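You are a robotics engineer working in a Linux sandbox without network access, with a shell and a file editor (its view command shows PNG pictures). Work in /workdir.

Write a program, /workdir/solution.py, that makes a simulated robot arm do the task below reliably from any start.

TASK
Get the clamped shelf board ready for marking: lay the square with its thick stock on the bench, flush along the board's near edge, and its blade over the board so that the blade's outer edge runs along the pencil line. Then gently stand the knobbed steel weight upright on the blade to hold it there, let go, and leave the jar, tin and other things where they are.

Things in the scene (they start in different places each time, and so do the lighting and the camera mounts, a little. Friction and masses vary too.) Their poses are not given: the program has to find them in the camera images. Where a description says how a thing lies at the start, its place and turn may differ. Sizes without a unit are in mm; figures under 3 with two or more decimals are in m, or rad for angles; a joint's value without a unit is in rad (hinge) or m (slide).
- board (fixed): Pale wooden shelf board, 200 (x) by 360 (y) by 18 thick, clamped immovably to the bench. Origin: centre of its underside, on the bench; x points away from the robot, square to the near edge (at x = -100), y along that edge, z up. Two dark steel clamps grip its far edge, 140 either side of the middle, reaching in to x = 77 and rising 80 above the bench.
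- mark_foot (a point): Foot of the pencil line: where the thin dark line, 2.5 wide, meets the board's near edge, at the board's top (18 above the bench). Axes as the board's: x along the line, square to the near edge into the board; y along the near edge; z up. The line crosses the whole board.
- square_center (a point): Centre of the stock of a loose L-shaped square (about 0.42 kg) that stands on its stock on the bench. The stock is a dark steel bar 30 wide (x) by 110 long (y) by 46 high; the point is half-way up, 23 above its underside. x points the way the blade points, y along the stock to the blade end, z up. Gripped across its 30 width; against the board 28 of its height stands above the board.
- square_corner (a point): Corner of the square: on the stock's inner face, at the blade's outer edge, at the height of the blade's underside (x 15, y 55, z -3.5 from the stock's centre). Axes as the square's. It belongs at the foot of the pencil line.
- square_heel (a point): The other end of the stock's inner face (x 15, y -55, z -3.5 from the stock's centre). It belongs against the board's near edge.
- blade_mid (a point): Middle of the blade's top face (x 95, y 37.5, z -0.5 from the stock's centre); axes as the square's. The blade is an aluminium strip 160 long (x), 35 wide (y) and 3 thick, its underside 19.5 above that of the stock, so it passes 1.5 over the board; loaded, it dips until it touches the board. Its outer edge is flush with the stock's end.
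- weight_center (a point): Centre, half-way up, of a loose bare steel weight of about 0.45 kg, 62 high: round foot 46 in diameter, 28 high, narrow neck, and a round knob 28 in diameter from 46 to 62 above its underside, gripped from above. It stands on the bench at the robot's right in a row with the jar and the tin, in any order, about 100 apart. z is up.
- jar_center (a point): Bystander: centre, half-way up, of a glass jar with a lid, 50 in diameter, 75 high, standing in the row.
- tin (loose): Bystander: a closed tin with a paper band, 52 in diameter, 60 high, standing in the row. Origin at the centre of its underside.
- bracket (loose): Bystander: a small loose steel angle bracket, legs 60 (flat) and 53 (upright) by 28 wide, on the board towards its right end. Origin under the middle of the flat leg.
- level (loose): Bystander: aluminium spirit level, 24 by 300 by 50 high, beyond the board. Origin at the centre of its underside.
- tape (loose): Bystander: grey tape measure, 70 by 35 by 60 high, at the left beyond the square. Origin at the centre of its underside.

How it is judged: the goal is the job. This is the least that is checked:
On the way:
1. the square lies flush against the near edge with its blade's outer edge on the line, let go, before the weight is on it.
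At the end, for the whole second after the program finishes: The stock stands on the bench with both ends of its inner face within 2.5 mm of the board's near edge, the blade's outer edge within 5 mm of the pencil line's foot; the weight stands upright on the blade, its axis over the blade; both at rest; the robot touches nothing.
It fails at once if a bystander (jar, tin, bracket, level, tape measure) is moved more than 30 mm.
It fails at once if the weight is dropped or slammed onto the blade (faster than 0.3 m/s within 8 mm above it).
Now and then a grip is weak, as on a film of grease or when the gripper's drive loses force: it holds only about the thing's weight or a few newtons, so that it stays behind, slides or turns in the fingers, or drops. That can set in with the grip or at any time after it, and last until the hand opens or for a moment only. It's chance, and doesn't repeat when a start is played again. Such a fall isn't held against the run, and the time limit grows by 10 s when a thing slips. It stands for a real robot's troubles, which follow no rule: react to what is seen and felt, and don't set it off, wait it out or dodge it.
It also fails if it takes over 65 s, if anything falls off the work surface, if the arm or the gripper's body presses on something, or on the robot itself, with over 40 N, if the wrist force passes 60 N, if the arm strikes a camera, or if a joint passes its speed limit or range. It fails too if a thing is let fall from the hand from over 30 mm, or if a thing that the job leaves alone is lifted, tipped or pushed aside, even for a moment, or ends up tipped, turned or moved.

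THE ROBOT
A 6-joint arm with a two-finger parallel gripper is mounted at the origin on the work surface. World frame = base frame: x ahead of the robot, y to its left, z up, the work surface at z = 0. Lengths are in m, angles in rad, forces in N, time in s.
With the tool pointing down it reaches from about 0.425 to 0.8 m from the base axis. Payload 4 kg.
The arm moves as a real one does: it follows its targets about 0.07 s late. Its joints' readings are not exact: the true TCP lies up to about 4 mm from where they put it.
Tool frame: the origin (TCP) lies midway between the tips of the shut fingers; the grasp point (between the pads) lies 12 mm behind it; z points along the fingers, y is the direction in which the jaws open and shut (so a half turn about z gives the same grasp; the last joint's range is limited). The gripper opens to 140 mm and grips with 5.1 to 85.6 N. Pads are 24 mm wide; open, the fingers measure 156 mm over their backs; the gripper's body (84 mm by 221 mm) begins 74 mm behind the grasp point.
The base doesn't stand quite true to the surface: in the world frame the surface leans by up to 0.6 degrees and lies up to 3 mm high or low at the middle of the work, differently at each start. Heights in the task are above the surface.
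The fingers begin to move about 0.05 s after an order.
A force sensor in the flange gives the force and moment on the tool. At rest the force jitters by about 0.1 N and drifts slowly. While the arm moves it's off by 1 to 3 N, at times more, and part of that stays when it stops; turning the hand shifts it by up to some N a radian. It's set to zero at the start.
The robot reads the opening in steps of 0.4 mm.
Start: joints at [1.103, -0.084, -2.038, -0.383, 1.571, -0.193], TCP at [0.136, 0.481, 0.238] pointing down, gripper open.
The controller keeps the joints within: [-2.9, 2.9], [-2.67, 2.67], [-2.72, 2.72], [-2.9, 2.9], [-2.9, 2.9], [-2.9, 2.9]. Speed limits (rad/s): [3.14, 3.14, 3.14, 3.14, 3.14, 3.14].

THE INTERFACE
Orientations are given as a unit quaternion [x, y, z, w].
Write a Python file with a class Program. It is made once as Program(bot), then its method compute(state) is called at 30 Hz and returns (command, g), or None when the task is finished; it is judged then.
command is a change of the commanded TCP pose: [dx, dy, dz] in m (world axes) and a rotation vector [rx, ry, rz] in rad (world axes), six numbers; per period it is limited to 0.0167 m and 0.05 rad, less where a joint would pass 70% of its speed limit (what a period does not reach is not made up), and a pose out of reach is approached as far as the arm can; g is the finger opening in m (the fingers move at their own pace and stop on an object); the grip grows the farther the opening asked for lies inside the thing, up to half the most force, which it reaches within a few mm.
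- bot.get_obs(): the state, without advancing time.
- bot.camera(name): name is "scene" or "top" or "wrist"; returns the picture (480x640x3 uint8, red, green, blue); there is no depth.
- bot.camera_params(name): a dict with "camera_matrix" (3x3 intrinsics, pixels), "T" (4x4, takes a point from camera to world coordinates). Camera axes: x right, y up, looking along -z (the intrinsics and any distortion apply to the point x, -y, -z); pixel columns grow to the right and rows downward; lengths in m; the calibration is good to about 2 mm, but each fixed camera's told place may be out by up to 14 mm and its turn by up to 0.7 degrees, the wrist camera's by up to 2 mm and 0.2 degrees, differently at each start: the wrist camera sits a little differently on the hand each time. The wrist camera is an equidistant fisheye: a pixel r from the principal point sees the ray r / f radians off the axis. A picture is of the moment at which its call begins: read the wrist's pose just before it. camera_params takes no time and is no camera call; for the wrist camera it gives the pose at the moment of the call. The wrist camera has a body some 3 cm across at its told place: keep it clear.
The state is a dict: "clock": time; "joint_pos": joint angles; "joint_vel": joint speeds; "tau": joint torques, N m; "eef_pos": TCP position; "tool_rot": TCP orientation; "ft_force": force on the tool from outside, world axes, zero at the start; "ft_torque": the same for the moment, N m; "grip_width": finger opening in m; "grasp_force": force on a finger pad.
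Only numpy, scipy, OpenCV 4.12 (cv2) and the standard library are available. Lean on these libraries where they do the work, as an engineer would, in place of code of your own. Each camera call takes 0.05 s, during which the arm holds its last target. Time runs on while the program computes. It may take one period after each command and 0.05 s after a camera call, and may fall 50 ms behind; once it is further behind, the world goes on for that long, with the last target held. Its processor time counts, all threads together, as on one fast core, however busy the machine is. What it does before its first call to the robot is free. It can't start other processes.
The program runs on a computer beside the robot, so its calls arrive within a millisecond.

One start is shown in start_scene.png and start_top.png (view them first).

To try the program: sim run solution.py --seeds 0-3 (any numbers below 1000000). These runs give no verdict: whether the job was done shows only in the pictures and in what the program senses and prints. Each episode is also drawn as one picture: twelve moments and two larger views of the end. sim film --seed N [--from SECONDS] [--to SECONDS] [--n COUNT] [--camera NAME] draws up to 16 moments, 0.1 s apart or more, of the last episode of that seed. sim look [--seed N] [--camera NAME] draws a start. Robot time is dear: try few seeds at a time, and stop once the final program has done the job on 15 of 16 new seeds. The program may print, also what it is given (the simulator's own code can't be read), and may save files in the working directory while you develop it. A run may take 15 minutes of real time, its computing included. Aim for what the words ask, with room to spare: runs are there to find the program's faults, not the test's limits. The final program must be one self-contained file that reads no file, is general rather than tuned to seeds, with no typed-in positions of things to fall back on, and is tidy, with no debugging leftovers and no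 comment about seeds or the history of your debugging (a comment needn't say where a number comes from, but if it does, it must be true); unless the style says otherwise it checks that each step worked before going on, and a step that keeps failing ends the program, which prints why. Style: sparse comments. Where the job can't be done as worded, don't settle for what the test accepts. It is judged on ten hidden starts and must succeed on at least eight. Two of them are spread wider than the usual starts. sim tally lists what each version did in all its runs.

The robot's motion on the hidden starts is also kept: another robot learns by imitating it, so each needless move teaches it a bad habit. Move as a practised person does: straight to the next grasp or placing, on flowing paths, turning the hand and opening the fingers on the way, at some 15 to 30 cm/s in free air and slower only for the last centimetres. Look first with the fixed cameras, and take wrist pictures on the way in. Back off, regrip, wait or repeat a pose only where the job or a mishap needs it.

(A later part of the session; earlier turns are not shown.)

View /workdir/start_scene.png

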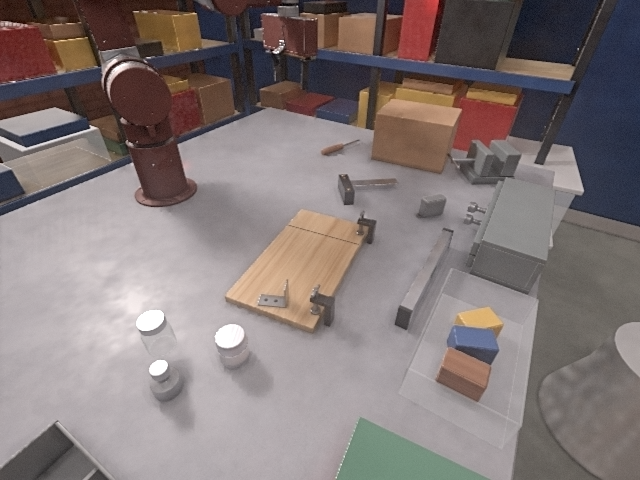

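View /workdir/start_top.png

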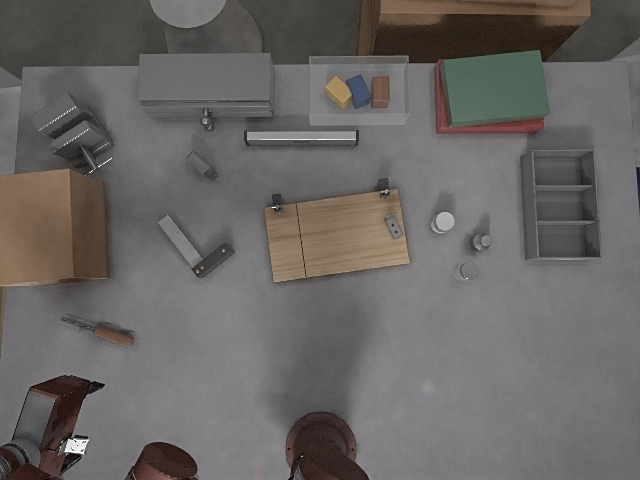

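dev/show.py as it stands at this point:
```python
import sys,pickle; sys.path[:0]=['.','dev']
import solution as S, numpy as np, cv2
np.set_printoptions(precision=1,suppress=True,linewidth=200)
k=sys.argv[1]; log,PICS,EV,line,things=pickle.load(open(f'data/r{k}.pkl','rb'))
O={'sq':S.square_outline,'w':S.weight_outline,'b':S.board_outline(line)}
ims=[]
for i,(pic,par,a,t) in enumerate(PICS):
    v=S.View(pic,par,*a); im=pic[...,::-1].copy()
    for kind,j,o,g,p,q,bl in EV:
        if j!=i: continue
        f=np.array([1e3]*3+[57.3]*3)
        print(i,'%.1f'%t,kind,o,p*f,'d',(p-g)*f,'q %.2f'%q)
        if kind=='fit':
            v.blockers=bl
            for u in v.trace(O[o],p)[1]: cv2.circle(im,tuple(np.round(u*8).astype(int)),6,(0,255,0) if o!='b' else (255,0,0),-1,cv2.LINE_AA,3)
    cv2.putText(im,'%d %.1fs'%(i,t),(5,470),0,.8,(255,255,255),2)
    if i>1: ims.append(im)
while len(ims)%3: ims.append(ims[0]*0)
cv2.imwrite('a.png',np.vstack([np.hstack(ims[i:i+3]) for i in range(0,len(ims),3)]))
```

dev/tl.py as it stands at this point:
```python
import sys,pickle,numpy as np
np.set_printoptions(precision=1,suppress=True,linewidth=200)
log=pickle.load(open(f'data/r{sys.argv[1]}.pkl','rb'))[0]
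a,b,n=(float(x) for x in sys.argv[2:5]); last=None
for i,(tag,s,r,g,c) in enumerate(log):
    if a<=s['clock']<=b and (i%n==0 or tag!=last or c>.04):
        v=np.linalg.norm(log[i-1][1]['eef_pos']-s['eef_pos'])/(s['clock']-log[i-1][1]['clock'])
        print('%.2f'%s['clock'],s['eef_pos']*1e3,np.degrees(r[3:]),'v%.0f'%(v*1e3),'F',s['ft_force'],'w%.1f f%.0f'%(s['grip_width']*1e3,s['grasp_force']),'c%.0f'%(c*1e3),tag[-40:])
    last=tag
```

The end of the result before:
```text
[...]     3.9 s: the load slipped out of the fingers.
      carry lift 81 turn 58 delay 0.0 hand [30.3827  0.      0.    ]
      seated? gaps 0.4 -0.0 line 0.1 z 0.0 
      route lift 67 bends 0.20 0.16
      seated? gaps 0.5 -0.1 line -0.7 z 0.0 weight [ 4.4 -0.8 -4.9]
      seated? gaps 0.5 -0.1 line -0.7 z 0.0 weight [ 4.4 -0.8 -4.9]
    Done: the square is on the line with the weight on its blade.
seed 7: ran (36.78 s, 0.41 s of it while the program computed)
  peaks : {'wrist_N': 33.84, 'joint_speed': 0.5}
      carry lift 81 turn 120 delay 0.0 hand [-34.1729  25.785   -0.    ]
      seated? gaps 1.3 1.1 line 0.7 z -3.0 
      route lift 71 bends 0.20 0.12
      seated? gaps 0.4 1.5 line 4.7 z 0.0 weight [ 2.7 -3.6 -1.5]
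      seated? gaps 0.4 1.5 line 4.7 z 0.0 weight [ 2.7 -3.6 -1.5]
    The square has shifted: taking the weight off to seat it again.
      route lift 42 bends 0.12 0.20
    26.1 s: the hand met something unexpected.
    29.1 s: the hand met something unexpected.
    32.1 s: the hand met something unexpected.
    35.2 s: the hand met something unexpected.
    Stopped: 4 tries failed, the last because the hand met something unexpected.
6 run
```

```bash
cd /workdir; python3 dev/show.py 2; mv a.png b.png; python3 dev/tl.py 2 1.5 11 3; python3 dev/show.py 7; python3 dev/tl.py 7 23 27 4
```

View /workdir/b.png

View /workdir/a.png

```text
0 0.0 fit b [581.   61.5   9.1  -7.2   0.    0. ] d [-0.  -0.7  9.1 -0.1  0.   0. ] q 0.94
0 0.0 fit sq [428.8 470.9   0.  -64.9   0.    0. ] d [ 0.  -0.1  0.   0.3  0.   0. ] q 0.86
1 0.0 fit b [563.1  70.6  -0.5  -6.7   0.    0. ] d [-17.8   9.1  -9.7   0.5   0.    0. ] q 0.69
2 1.8 fit sq [417.  464.4  -3.1 -65.2   0.    0. ] d [-1.  -0.4 -3.1 -0.2  0.   0. ] q 0.89
3 4.5 fit sq [440.4 235.5  54.  -20.   -0.1   0.1] d [ 1.8 -1.2  0.   0.2  0.   0. ] q 0.73
3 4.5 fit b [572.3  55.4  -5.1  -7.2   0.    0. ] d [ 3.1  0.3 -2.   0.   0.   0. ] q 0.89
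4 5.1 fit sq [455.7 108.8  52.7  -7.2  -0.4   0. ] d [ 0.5 -0.1  0.   0.1  0.   0. ] q 0.73
4 5.1 fit b [573.2  57.9  -5.9  -7.5   0.    0. ] d [ 0.9  2.4 -0.8 -0.3  0.   0. ] q 1.00
5 7.5 fit sq [460.7  91.8  -8.8  -7.4   0.    0. ] d [-0.6 -0.5 -2.9  0.1  0.   0. ] q 0.77
5 7.5 fit b [575.5  55.8  -8.8  -6.4   0.    0. ] d [ 2.4 -2.1  0.   1.2  0.   0. ] q 0.54
6 8.6 fit sq [461.6  92.7  -9.6  -7.4  -1.    1.1] d [ 1.  -1.1 -7.1  0.5 -1.   1.1] q 0.77
7 9.2 fit sq [460.8  92.5  -6.6  -7.4   0.    0. ] d [ 0.2 -0.4 -2.2  0.6  0.   0. ] q 0.76
8 11.6 fit sq [461.4  92.6  -7.1  -7.3  -0.7   0.4] d [ 0.7 -0.7 -4.6  0.6 -0.7  0.4] q 0.72
9 12.3 fit sq [461.   92.7  -7.3  -7.4   0.    0. ] d [ 0.1 -1.  -5.  -0.1  0.   0. ] q 0.74
1.58 [401.7 471.2 124.5] [27.4  0.   0. ] v252 F [-0.1  0.6 -0.4] w54.0 f0 c0 seat_square/take_square/approach/until
1.68 [419.8 470.3 116.1] [25.7  0.   0. ] v171 F [ 0.3 -1.2 -1. ] w54.0 f0 c0 seat_square/take_square/approach/until
1.75 [427.3 470.1 112. ] [25.2  0.   0. ] v116 F [ 0.3 -1.5 -0.4] w54.0 f0 c28 seat_square/take_square/grip/until
1.83 [430.5 469.5 107.5] [25.1  0.   0. ] v67 F [ 1.1 -1.7 -2. ] w54.0 f0 c0 seat_square/take_square/grip/until
1.93 [432.1 473.  107.4] [25.  0.  0.] v48 F [-1.4  0.4  2.5] w54.0 f0 c0 seat_square/take_square/grip/until
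2.03 [430.2 470.7  97.1] [24.9  0.   0. ] v156 F [ 0.1 -0.6  0.5] w54.0 f0 c0 seat_square/take_square/grip/until
2.13 [423.4 467.7  82.1] [24.8  0.   0. ] v160 F [-1.2 -0.2 -0.3] w54.0 f0 c1 seat_square/take_square/grip/until
2.17 [421.9 466.8  77.4] [24.8  0.   0. ] v150 F [-1.5 -0.8  0.3] w54.0 f0 c0 seat_square/take_square/grip/feel
2.23 [420.1 465.8  68.5] [24.8  0.   0. ] v135 F [-1.6 -0.3 -0.5] w54.0 f0 c0 seat_square/take_square/grip/feel
2.33 [420.  465.8  56. ] [24.8  0.   0. ] v122 F [-0.6 -0.3  0.2] w54.0 f0 c0 seat_square/take_square/grip/feel
2.43 [420.1 465.9  43.7] [24.8  0.   0. ] v123 F [-1.4 -0.7  0. ] w54.0 f0 c0 seat_square/take_square/grip/feel
2.53 [419.7 465.5  33. ] [24.8  0.   0. ] v96 F [-0.8 -0.6 -0.3] w54.0 f0 c0 seat_square/take_square/grip/feel
2.63 [419.5 465.4  26.5] [24.8  0.   0. ] v51 F [-0.7 -1.3 -0.2] w54.0 f0 c1 seat_square/take_square/grip/feel
2.73 [419.6 465.4  24.1] [24.8  0.   0. ] v11 F [-0.3 -0.9 -0.4] w54.0 f0 c0 seat_square/take_square/grip/feel
2.80 [419.8 465.6  24.3] [24.8  0.   0. ] v7 F [-0.9 -0.7  0.1] w54.0 f0 c0 seat_square/take_square/grip
2.83 [419.9 465.8  24.5] [24.8  0.   0. ] v8 F [-0.9 -0.6  0.4] w54.0 f0 c0 seat_square/take_square/grip
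2.93 [419.9 465.8  24.4] [24.8  0.   0. ] v4 F [-0.8 -0.9 -0.2] w43.4 f0 c0 seat_square/take_square/grip
3.03 [419.8 465.8  24.5] [24.8  0.   0. ] v22 F [-0.6 -1.7  2. ] w29.9 f43 c3 seat_square/until
3.13 [419.9 465.9  24.5] [24.8  0.   0. ] v1 F [ 0.1 -0.5 -0.3] w29.9 f43 c0 seat_square/until
3.23 [418.5 464.6  25.1] [24.8  0.   0. ] v33 F [-0.5 -2.1 -6.8] w29.9 f43 c0 seat_square/until
3.33 [417.6 464.2  34. ] [24.8  0.   0. ] v134 F [-0.6 -1.7 -7.1] w29.9 f43 c1 seat_square/until
3.43 [419.1 465.2  52. ] [24.9 -0.   0. ] v185 F [-0.7 -0.1 -4.6] w29.9 f43 c0 seat_square/until
3.53 [419.3 465.6  68.8] [25.8 -0.   0. ] v157 F [ 0.6  0.2 -3.8] w29.9 f43 c0 seat_square/until
3.63 [420.4 462.4  80.4] [28.2 -0.   0. ] v108 F [-0.9  1.  -2.6] w29.9 f43 c0 seat_square/until
3.73 [420.9 449.2  82. ] [32.2 -0.   0. ] v168 F [-1.2  0.3 -4.2] w29.9 f43 c0 seat_square/until
3.83 [421.6 427.4  80. ] [37.3 -0.   0. ] v239 F [-1.7  0.9 -4.3] w29.9 f43 c0 seat_square/until
3.93 [424.4 401.2  80.2] [42.6 -0.   0. ] v272 F [ 0.7  0.5 -4.2] w29.9 f43 c0 seat_square/until
4.03 [427.2 374.1  80.6] [47.9 -0.   0. ] v272 F [ 1.8 -1.  -5.8] w29.9 f43 c1 seat_square/until
4.13 [429.7 347.2  80.9] [53.3 -0.   0. ] v271 F [-1.2 -1.  -4.9] w29.9 f43 c0 seat_square/until
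4.23 [432.2 320.3  81.1] [58.6 -0.   0. ] v270 F [-0.6  0.  -4.7] w29.9 f43 c0 seat_square/until
4.33 [434.7 293.4  81.2] [63.9 -0.   0. ] v270 F [ 1.2  0.2 -5.4] w29.9 f43 c0 seat_square/until
4.43 [437.2 266.6  81.4] [69.3 -0.   0. ] v270 F [-0.6 -0.2 -5.1] w29.9 f43 c0 seat_square/until
4.53 [439.7 239.7  81.5] [74.5 -0.  -0. ] v270 F [-1.8  0.3 -4.2] w29.9 f43 c22 seat_square/until
4.68 [441.2 216.6  82. ] [78.7 -0.  -0. ] v86 F [-4.  10.5 -2.4] w29.9 f43 c0 seat_square/until
4.78 [445.2 184.9  81.7] [81.3 -0.  -0. ] v305 F [ 1.5 -3.5 -5.2] w29.9 f43 c0 seat_square/until
4.88 [447.4 160.   81.7] [82.4 -0.  -0. ] v279 F [ 1.2 -0.4 -4.1] w29.9 f43 c0 seat_square/until
4.98 [450.6 134.1  81.9] [82.6 -0.  -0. ] v243 F [-0.3 -0.9 -7.1] w29.9 f43 c1 seat_square/until
5.08 [453.4 112.8  80.2] [82.6 -0.  -0. ] v195 F [ 0.5 -1.7 -5.6] w29.9 f43 c24 seat_square/until
5.23 [454.2 102.5  73.4] [82.5 -0.  -0. ] v46 F [-0.3  6.1 -3.1] w29.9 f43 c0 seat_square/until
5.30 [455.5  95.9  68. ] [82.4 -0.  -0. ] v144 F [ 0.7 -3.7 -5. ] w29.9 f43 c1 seat_square/feel
5.33 [455.3  94.9  64.5] [82.4 -0.  -0. ] v110 F [ 0.6 -2.9 -5.3] w29.9 f43 c0 seat_square/feel
5.43 [454.5  96.3  54.3] [82.2 -0.  -0. ] v95 F [-0.3  0.4 -4.9] w29.9 f43 c0 seat_square/feel
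5.53 [454.4  97.6  46.5] [82.2 -0.  -0. ] v75 F [-0.8  0.9 -4.9] w29.9 f43 c1 seat_square/feel
5.63 [454.4  97.7  40.9] [82.2 -0.  -0. ] v46 F [-0.2  0.  -4.8] w29.9 f43 c0 seat_square/feel
5.73 [454.6  97.7  36.7] [82.2 -0.  -0. ] v43 F [ 0.6 -0.4 -4.2] w29.9 f43 c0 seat_square/feel
5.83 [454.3  97.6  32.1] [82.2 -0.  -0. ] v47 F [ 0.4  0.3 -4.3] w29.9 f43 c0 seat_square/feel
5.93 [453.6  97.6  28.2] [82.2 -0.  -0. ] v34 F [-0.4 -0.5 -5.4] w29.9 f43 c0 seat_square/feel
6.03 [453.7  97.6  26.5] [82.2 -0.  -0. ] v10 F [-0.3  0.6 -4.5] w29.9 f43 c0 seat_square/feel
6.13 [454.2  97.5  25.8] [82.2 -0.  -0. ] v10 F [ 0.3  0.2 -4.5] w29.9 f43 c0 seat_square/feel
6.23 [454.1  97.4  24.4] [82.2 -0.  -0. ] v15 F [ 0.3 -0.  -4.8] w29.9 f43 c0 seat_square/feel
6.33 [454.   97.3  23. ] [82.2 -0.  -0. ] v13 F [ 0.  -0.5 -3.9] w29.9 f43 c0 seat_square/feel
6.43 [455.2  97.4  22.6] [82.2 -0.  -0. ] v11 F [-0.8 -0.5  2.7] w29.9 f43 c0 seat_square/feel
6.53 [454.2  97.1  23.1] [82.2 -0.  -0. ] v14 F [ 0.4 -0.1 -4.1] w29.9 f43 c0 seat_square/feel
6.63 [455.3  96.8  23.3] [82.2 -0.  -0. ] v22 F [-0.5 -0.4 -5. ] w29.9 f43 c1 seat_square/feel
6.73 [457.2  96.6  23.4] [82.2 -0.  -0. ] v17 F [ 0.5  0.1 -5. ] w29.9 f43 c0 seat_square/feel
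6.83 [458.7  96.4  23.3] [82.2 -0.  -0. ] v15 F [ 0.2  0.1 -4.7] w29.9 f43 c0 seat_square/feel
6.93 [459.3  96.3  22.7] [82.2 -0.  -0. ] v7 F [-10.   -1.7   4.1] w29.9 f43 c0 seat_square/release
7.03 [460.4  96.3  23.4] [82.2 -0.  -0. ] v37 F [ 0.5  0.6 -0.6] w34.7 f0 c0 seat_square/release
7.10 [461.1  96.4  24.2] [82.2 -0.  -0. ] v8 F [0.4 0.5 0.4] w46.7 f0 c0 seat_square/until
7.13 [460.7  96.4  23.9] [82.2 -0.  -0. ] v15 F [-0.2 -0.1 -0.1] w50.4 f0 c0 seat_square/until
7.23 [460.5  96.3  24.2] [82.2 -0.  -0. ] v9 F [ 0.1 -0.1  0. ] w53.7 f0 c0 seat_square/until
7.33 [458.8  96.1  27.7] [82.2 -0.  -0. ] v63 F [-0.4  0.3 -2.3] w54.0 f0 c0 seat_square/until
7.43 [458.4  96.2  40.2] [82.2 -0.  -0. ] v156 F [ 0. -1. -1.] w54.0 f0 c0 seat_square/until
7.53 [458.1  96.3  60. ] [82.2 -0.  -0. ] v212 F [ 0.5 -0.3 -0.3] w54.0 f0 c25 let_go_and_rise/until
7.68 [458.3  95.   81.5] [82.2 -0.  -0. ] v135 F [-1.5 -5.5 -4.5] w54.0 f0 c0 let_go_and_rise/until
7.78 [459.8  96.7  98.6] [82.2 -0.  -0. ] v196 F [-1.1  0.1  2. ] w54.0 f0 c0 let_go_and_rise/until
7.85 [461.7  96.6 103.9] [82.2 -0.  -0. ] v45 F [ 0.3 -0.4  2.6] w54.0 f0 c0 let_go_and_rise/release
7.88 [460.9  96.9 103.3] [82.2 -0.  -0. ] v31 F [0.  0.3 1.6] w54.0 f0 c0 let_go_and_rise/until
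7.98 [458.8  96.6 100.2] [82.2 -0.  -0. ] v18 F [ 0.1  0.4 -0. ] w54.0 f0 c0 let_go_and_rise/until
8.08 [458.6  96.3  99.8] [82.2 -0.  -0. ] v7 F [ 0.1 -0.2  0.5] w54.0 f0 c0 let_go_and_rise/until
8.18 [458.2  96.3  99.7] [82.2 -0.  -0. ] v9 F [ 0.2 -1.  -0.1] w54.0 f0 c0 let_go_and_rise/until
8.28 [458.7  96.4 101.6] [82.2 -0.  -0. ] v24 F [-0.1  0.2  0. ] w54.0 f0 c0 let_go_and_rise/until
8.38 [459.2  96.5 103.8] [82.2 -0.  -0. ] v21 F [-0.1  0.   0.2] w54.0 f0 c1 let_go_and_rise/until
8.48 [459.4  96.4 105.5] [82.2 -0.  -0. ] v15 F [ 0.7 -0.3 -0.2] w54.0 f0 c0 let_go_and_rise/until
8.55 [459.5  96.4 106.2] [82.2 -0.  -0. ] v10 F [ 0.4 -0.1 -0.4] w54.0 f0 c39 seat_square/take_square/approach/until
8.63 [459.5  96.4 106.6] [82.2 -0.  -0. ] v5 F [ 0.1 -0.3 -0.1] w54.0 f0 c0 seat_square/take_square/approach/until
8.73 [459.4  96.4 106.5] [82.2 -0.  -0. ] v2 F [ 0.3 -0.3 -0.9] w54.0 f0 c0 seat_square/take_square/approach/until
8.83 [459.7  96.3 106.7] [82.3 -0.  -0. ] v6 F [ 0.1 -0.7 -0.1] w54.0 f0 c0 seat_square/take_square/approach/until
8.93 [460.4  96.4 107.3] [82.4 -0.  -0. ] v10 F [ 0.5  0.  -0.2] w54.0 f0 c0 seat_square/take_square/approach/until
9.03 [461.   96.3 107.2] [82.5 -0.  -0. ] v6 F [-0.3  0.1 -0.6] w54.0 f0 c0 seat_square/take_square/approach/until
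9.13 [461.6  96.3 106.8] [82.6 -0.  -0. ] v8 F [ 0.2 -0.3 -0.2] w54.0 f0 c0 seat_square/take_square/approach/until
9.23 [462.2  96.2 105. ] [82.6 -0.  -0. ] v26 F [-0.   0.1 -0.1] w54.0 f0 c19 seat_square/take_square/grip/until
9.38 [463.   96.3 100.1] [82.6  0.   0. ] v39 F [-0.2  0.9  2.1] w54.0 f0 c0 seat_square/take_square/grip/until
9.48 [463.2  95.8  91.5] [82.6  0.   0. ] v110 F [-0.1  0.3  0. ] w54.0 f0 c0 seat_square/take_square/grip/until
9.58 [462.3  95.7  80.1] [82.6  0.   0. ] v115 F [ 0.8 -0.7 -0.3] w54.0 f0 c0 seat_square/take_square/grip/until
9.65 [462.1  95.7  72.3] [82.6  0.   0. ] v118 F [ 1.  -0.9  0.7] w54.0 f0 c1 seat_square/take_square/grip/feel
9.68 [462.1  95.7  68.3] [82.6  0.   0. ] v120 F [ 1.  -0.6  0. ] w54.0 f0 c0 seat_square/take_square/grip/feel
9.78 [462.1  95.7  55.9] [82.6  0.   0. ] v127 F [-0.5 -0.6  0. ] w54.0 f0 c0 seat_square/take_square/grip/feel
9.88 [462.   95.6  43.1] [82.6  0.   0. ] v127 F [ 0.3  0.1 -0.7] w54.0 f0 c1 seat_square/take_square/grip/feel
9.98 [461.5  95.6  31.7] [82.6  0.   0. ] v106 F [-0.2 -0.1  0.3] w54.0 f0 c0 seat_square/take_square/grip/feel
10.08 [460.6  95.6  23.6] [82.6  0.   0. ] v66 F [ 0.1 -0.1 -0.5] w54.0 f0 c0 seat_square/take_square/grip/feel
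10.18 [460.9  95.6  20.6] [82.6  0.   0. ] v16 F [-0.2 -0.6 -0.4] w54.0 f0 c0 seat_square/take_square/grip/feel
10.28 [461.5  95.6  20.8] [82.6  0.   0. ] v9 F [ 0.2 -0.1  0.3] w54.0 f0 c0 seat_square/take_square/grip
10.38 [461.5  95.6  20.8] [82.6  0.   0. ] v4 F [-0.2  0.3 -0. ] w49.3 f0 c0 seat_square/take_square/grip
10.48 [459.4  96.   20.6] [82.6  0.   0. ] v72 F [-48.6  -1.1  50.6] w30.3 f22 c0 let_go_and_rise/until
10.58 [459.3  96.3  20.6] [82.6  0.   0. ] v1 F [-25.4  -1.4  25.7] w29.9 f43 c0 let_go_and_rise/until
10.68 [459.3  96.3  20.6] [82.6  0.   0. ] v1 F [-27.4  -0.7  28.1] w29.9 f43 c0 let_go_and_rise/until
10.78 [459.3  96.3  20.6] [82.6  0.   0. ] v0 F [-27.6  -0.3  29.2] w29.9 f43 c0 let_go_and_rise/release
10.88 [461.   96.   20.9] [82.6  0.   0. ] v49 F [ 1.4  1.  -1.4] w34.7 f0 c0 let_go_and_rise/release
10.95 [462.2  95.6  21.8] [82.6  0.   0. ] v23 F [1.6 0.3 0.8] w46.7 f0 c0 let_go_and_rise/until
10.98 [461.8  95.8  21.6] [82.6  0.   0. ] v16 F [ 0.   0.8 -0.3] w50.4 f0 c0 let_go_and_rise/until
0 0.0 fit b [574.4 -33.1  -0.6  -4.4   0.    0. ] d [ 1.1 -0.9 -0.6  0.1  0.   0. ] q 0.95
0 0.0 fit sq [ 482.2  476.     0.  -123.6    0.     0. ] d [ 0.3 -0.3  0.  -1.   0.   0. ] q 0.87
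1 0.0 fit b [565.4 -18.   -1.2  -4.8   0.    0. ] d [-9.  15.1 -0.6 -0.5  0.   0. ] q 0.60
2 2.1 fit sq [ 480.3  478.4   -1.5 -124.2    0.     0. ] d [-2.1  1.7 -4.3  0.4  0.   0. ] q 0.77
3 5.2 fit sq [463.2 166.5  81.  -35.7   0.1   0.4] d [ 0.2 -1.9  0.   0.1  0.   0. ] q 0.51
3 5.2 fit sq [463.4 166.6  78.5 -35.7   0.3   2.6] d [ 0.3 -1.7 -2.4  0.2  0.2  2.2] q 0.71
3 5.2 fit b [571.7 -33.7  -2.8  -4.9   0.    0. ] d [-0.8 -3.  -1.3 -0.5  0.   0. ] q 0.99
4 5.7 fit sq [456.8  37.8  76.4  -6.1  -0.4   0.5] d [-0.2  0.2  0.  -0.2  0.   0. ] q 0.69
4 5.7 fit b [573.7 -32.   -3.1  -5.    0.    0. ] d [ 2.   1.7 -0.3 -0.1  0.   0. ] q 0.90
5 8.5 fit sq [461.3  17.1  -6.1  -4.9   0.    0. ] d [-0.7  0.5 -3.   0.1  0.   0. ] q 0.62
5 8.5 fit b [574.2 -32.1  -6.1  -4.9   0.    0. ] d [ 0.6 -0.   0.   0.1  0.   0. ] q 0.31
6 10.3 scan w [ 641.7 -317.2   -3.1    0.     0.     0. ] d [1.5 1.5 0.  0.  0.  0. ] q 0.55
6 10.3 fit w [ 642.2 -319.2   -9.4    0.     0.     0. ] d [ 0.5 -2.  -6.3  0.   0.   0. ] q 0.63
7 16.5 scan w [561.8  46.4  15.4   0.    0.    0. ] d [1.5 0.  0.  0.  0.  0. ] q 0.43
7 16.5 fit w [562.   46.6  16.8   0.    0.    0. ] d [0.2 0.2 1.4 0.  0.  0. ] q 0.57
7 16.5 fit sq [461.8  21.4  -4.2  -5.    0.    0. ] d [ 0.4  4.3 -1.1 -0.1  0.   0. ] q 0.63
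7 16.5 fit b [574.1 -30.8  -4.2  -4.4   0.    0. ] d [0.4 1.2 0.  0.6 0.  0. ] q 0.37
8 17.1 scan w [562.   46.6  16.8   0.    0.    0. ] d [0. 0. 0. 0. 0. 0.] q 0.40
8 17.1 fit w [562.2  46.9  18.    0.    0.    0. ] d [0.1 0.3 1.2 0.  0.  0. ] q 0.54
9 24.8 fit sq [461.9  21.2  -5.3  -4.8   0.    0. ] d [ 0.8 -0.5 -2.  -0.1  0.   0. ] q 0.76
10 27.2 fit sq [463.8  21.7  -7.7  -4.7  -1.4   1.1] d [ 2.1 -0.5 -5.   0.1 -1.4  1.1] q 0.74
11 27.8 fit sq [462.5  21.4  -5.4  -4.8   0.    0. ] d [ 0.3 -0.  -1.4 -0.2  0.   0. ] q 0.75
12 30.2 fit sq [463.6  22.1  -6.8  -4.8  -1.2   0.9] d [ 1.2 -0.2 -4.1  0.1 -1.2  0.9] q 0.79
13 30.9 fit sq [462.7  21.7  -5.6  -4.8   0.    0. ] d [ 0.6 -0.1 -2.5 -0.2  0.   0. ] q 0.80
14 33.2 fit sq [463.4  22.2  -5.5  -4.7  -0.9   0.5] d [ 0.9 -0.4 -2.7  0.1 -0.9  0.5] q 0.81
15 33.9 fit sq [462.6  22.2  -5.   -4.9   0.    0. ] d [ 0.8 -0.8 -3.2 -0.2  0.   0. ] q 0.78
23.12 [ 642.9 -316.1   61.9] [84.9  0.   0. ] v186 F [-0.6  0.2 -0.9] w54.0 f0 c0 seat_square/take_square/approach/until
23.26 [ 642.2 -314.    89.7] [84.9  0.   0. ] v214 F [ 0.3 -1.7  1.3] w54.0 f0 c0 seat_square/take_square/approach/until
23.39 [ 635.  -299.7  109.7] [84.9  0.   0. ] v201 F [ 0.2 -1.2  1.4] w54.0 f0 c0 seat_square/take_square/approach/until
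23.52 [ 620.3 -272.1  115. ] [84.9  0.   0. ] v264 F [0.9 0.1 0.5] w54.0 f0 c0 seat_square/take_square/approach/until
23.66 [ 602.9 -239.2  114. ] [84.9  0.   0. ] v278 F [-0.3 -1.8  0.7] w54.0 f0 c0 seat_square/take_square/approach/until
23.79 [ 586.3 -207.5  114.4] [84.9  0.   0. ] v267 F [-0.8 -0.4 -1. ] w54.0 f0 c0 seat_square/take_square/approach/until
23.93 [ 569.6 -175.7  114.7] [84.9  0.   0. ] v269 F [-0.6 -0.4 -0.7] w54.0 f0 c0 seat_square/take_square/approach/until
24.06 [ 552.9 -144.   114.9] [85.  0.  0.] v269 F [ 0.6 -0.2 -0.4] w54.0 f0 c1 seat_square/take_square/approach/until
24.19 [ 536.1 -112.2  115.1] [85.  0.  0.] v269 F [ 1.6 -0.7  0.8] w54.0 f0 c0 seat_square/take_square/approach/until
24.32 [519.4 -80.4 115.3] [85.  0.  0.] v270 F [ 0.  -0.2  1.1] w54.0 f0 c0 seat_square/take_square/approach/until
24.46 [502.7 -48.6 115.5] [85.  0.  0.] v270 F [-0.7 -1.5  0. ] w54.0 f0 c0 seat_square/take_square/approach/until
24.59 [486.1 -17.  115.6] [85.  0.  0.] v262 F [-0.6  0.6 -0.8] w54.0 f0 c0 seat_square/take_square/approach/until
24.73 [472.6   8.8 115.6] [85.  0.  0.] v183 F [-1.1  0.5 -0.3] w54.0 f0 c0 seat_square/take_square/approach/until
24.82 [467.1  20.  114. ] [85.  0.  0.] v101 F [-1.1  1.7  1.2] w54.0 f0 c20 seat_square/take_square/grip/until
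24.91 [464.   23.4 109.8] [85.  0.  0.] v75 F [-0.9  1.3 -0.9] w54.0 f0 c0 seat_square/take_square/grip/until
25.04 [464.7  23.9 102.5] [85.1  0.   0. ] v98 F [-1.2  0.2  0.4] w54.0 f0 c0 seat_square/take_square/grip/until
25.18 [464.   23.9  85.9] [85.2  0.   0. ] v131 F [-0.6  0.1 -0.5] w54.0 f0 c0 seat_square/take_square/grip/until
25.24 [463.9  23.8  76.8] [85.2  0.   0. ] v136 F [ 0.1 -0.2  1.2] w54.0 f0 c1 seat_square/take_square/grip/feel
25.31 [463.8  23.8  68. ] [85.2  0.   0. ] v131 F [-0.2  0.4  0.6] w54.0 f0 c0 seat_square/take_square/grip/feel
25.44 [464.1  23.8  51.2] [85.2  0.   0. ] v125 F [ 0.5  0.1 -0. ] w54.0 f0 c0 seat_square/take_square/grip/feel
25.57 [463.8  23.8  35.5] [85.2  0.   0. ] v108 F [-0.   0.1  0.9] w54.0 f0 c0 seat_square/take_square/grip/feel
25.71 [462.7  24.   25.1] [85.2  0.   0. ] v57 F [ 0.   0.2 -0.2] w54.0 f0 c0 seat_square/take_square/grip/feel
25.84 [462.8  24.   22.4] [85.2  0.   0. ] v5 F [-0.5  0.2 -0.1] w54.0 f0 c0 seat_square/take_square/grip/feel
25.88 [463.   24.   22.5] [85.2  0.   0. ] v7 F [-0.2  0.5 -0.2] w54.0 f0 c0 seat_square/take_square/grip
25.98 [463.1  23.9  22.6] [85.2  0.   0. ] v6 F [-0.4  0.6 -0.3] w49.3 f0 c0 seat_square/take_square/grip
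26.07 [461.6  24.   22.1] [85.2  0.   0. ] v51 F [-39.7   4.1  35.4] w29.9 f21 c1 let_go_and_rise/until
26.11 [461.6  24.4  22. ] [85.2  0.   0. ] v13 F [-26.9   5.6  31.8] w29.9 f43 c0 let_go_and_rise/until
26.24 [461.5  24.3  22.1] [85.2  0.   0. ] v0 F [-14.2   2.9  14.2] w29.9 f43 c0 let_go_and_rise/until
26.34 [461.5  24.3  22.1] [85.2  0.   0. ] v0 F [-13.4   2.5  13.2] w29.9 f43 c0 let_go_and_rise/release
26.38 [461.5  24.3  22.1] [85.2  0.   0. ] v0 F [-13.2   2.   12.6] w29.9 f43 c0 let_go_and_rise/release
26.51 [462.8  24.1  22.7] [85.2  0.   0. ] v13 F [ 0.4  0.7 -0.1] w46.7 f0 c0 let_go_and_rise/until
26.64 [462.6  24.   22.9] [85.2  0.   0. ] v9 F [ 0.2 -0.3  0.3] w53.7 f0 c0 let_go_and_rise/until
26.77 [461.4  24.1  30.1] [85.2  0.   0. ] v99 F [-0.5  0.5 -1.5] w54.0 f0 c0 let_go_and_rise/until
26.91 [461.1  24.2  52.9] [85.2  0.   0. ] v207 F [ 0.1  0.6 -0.7] w54.0 f0 c0 let_go_and_rise/until
```

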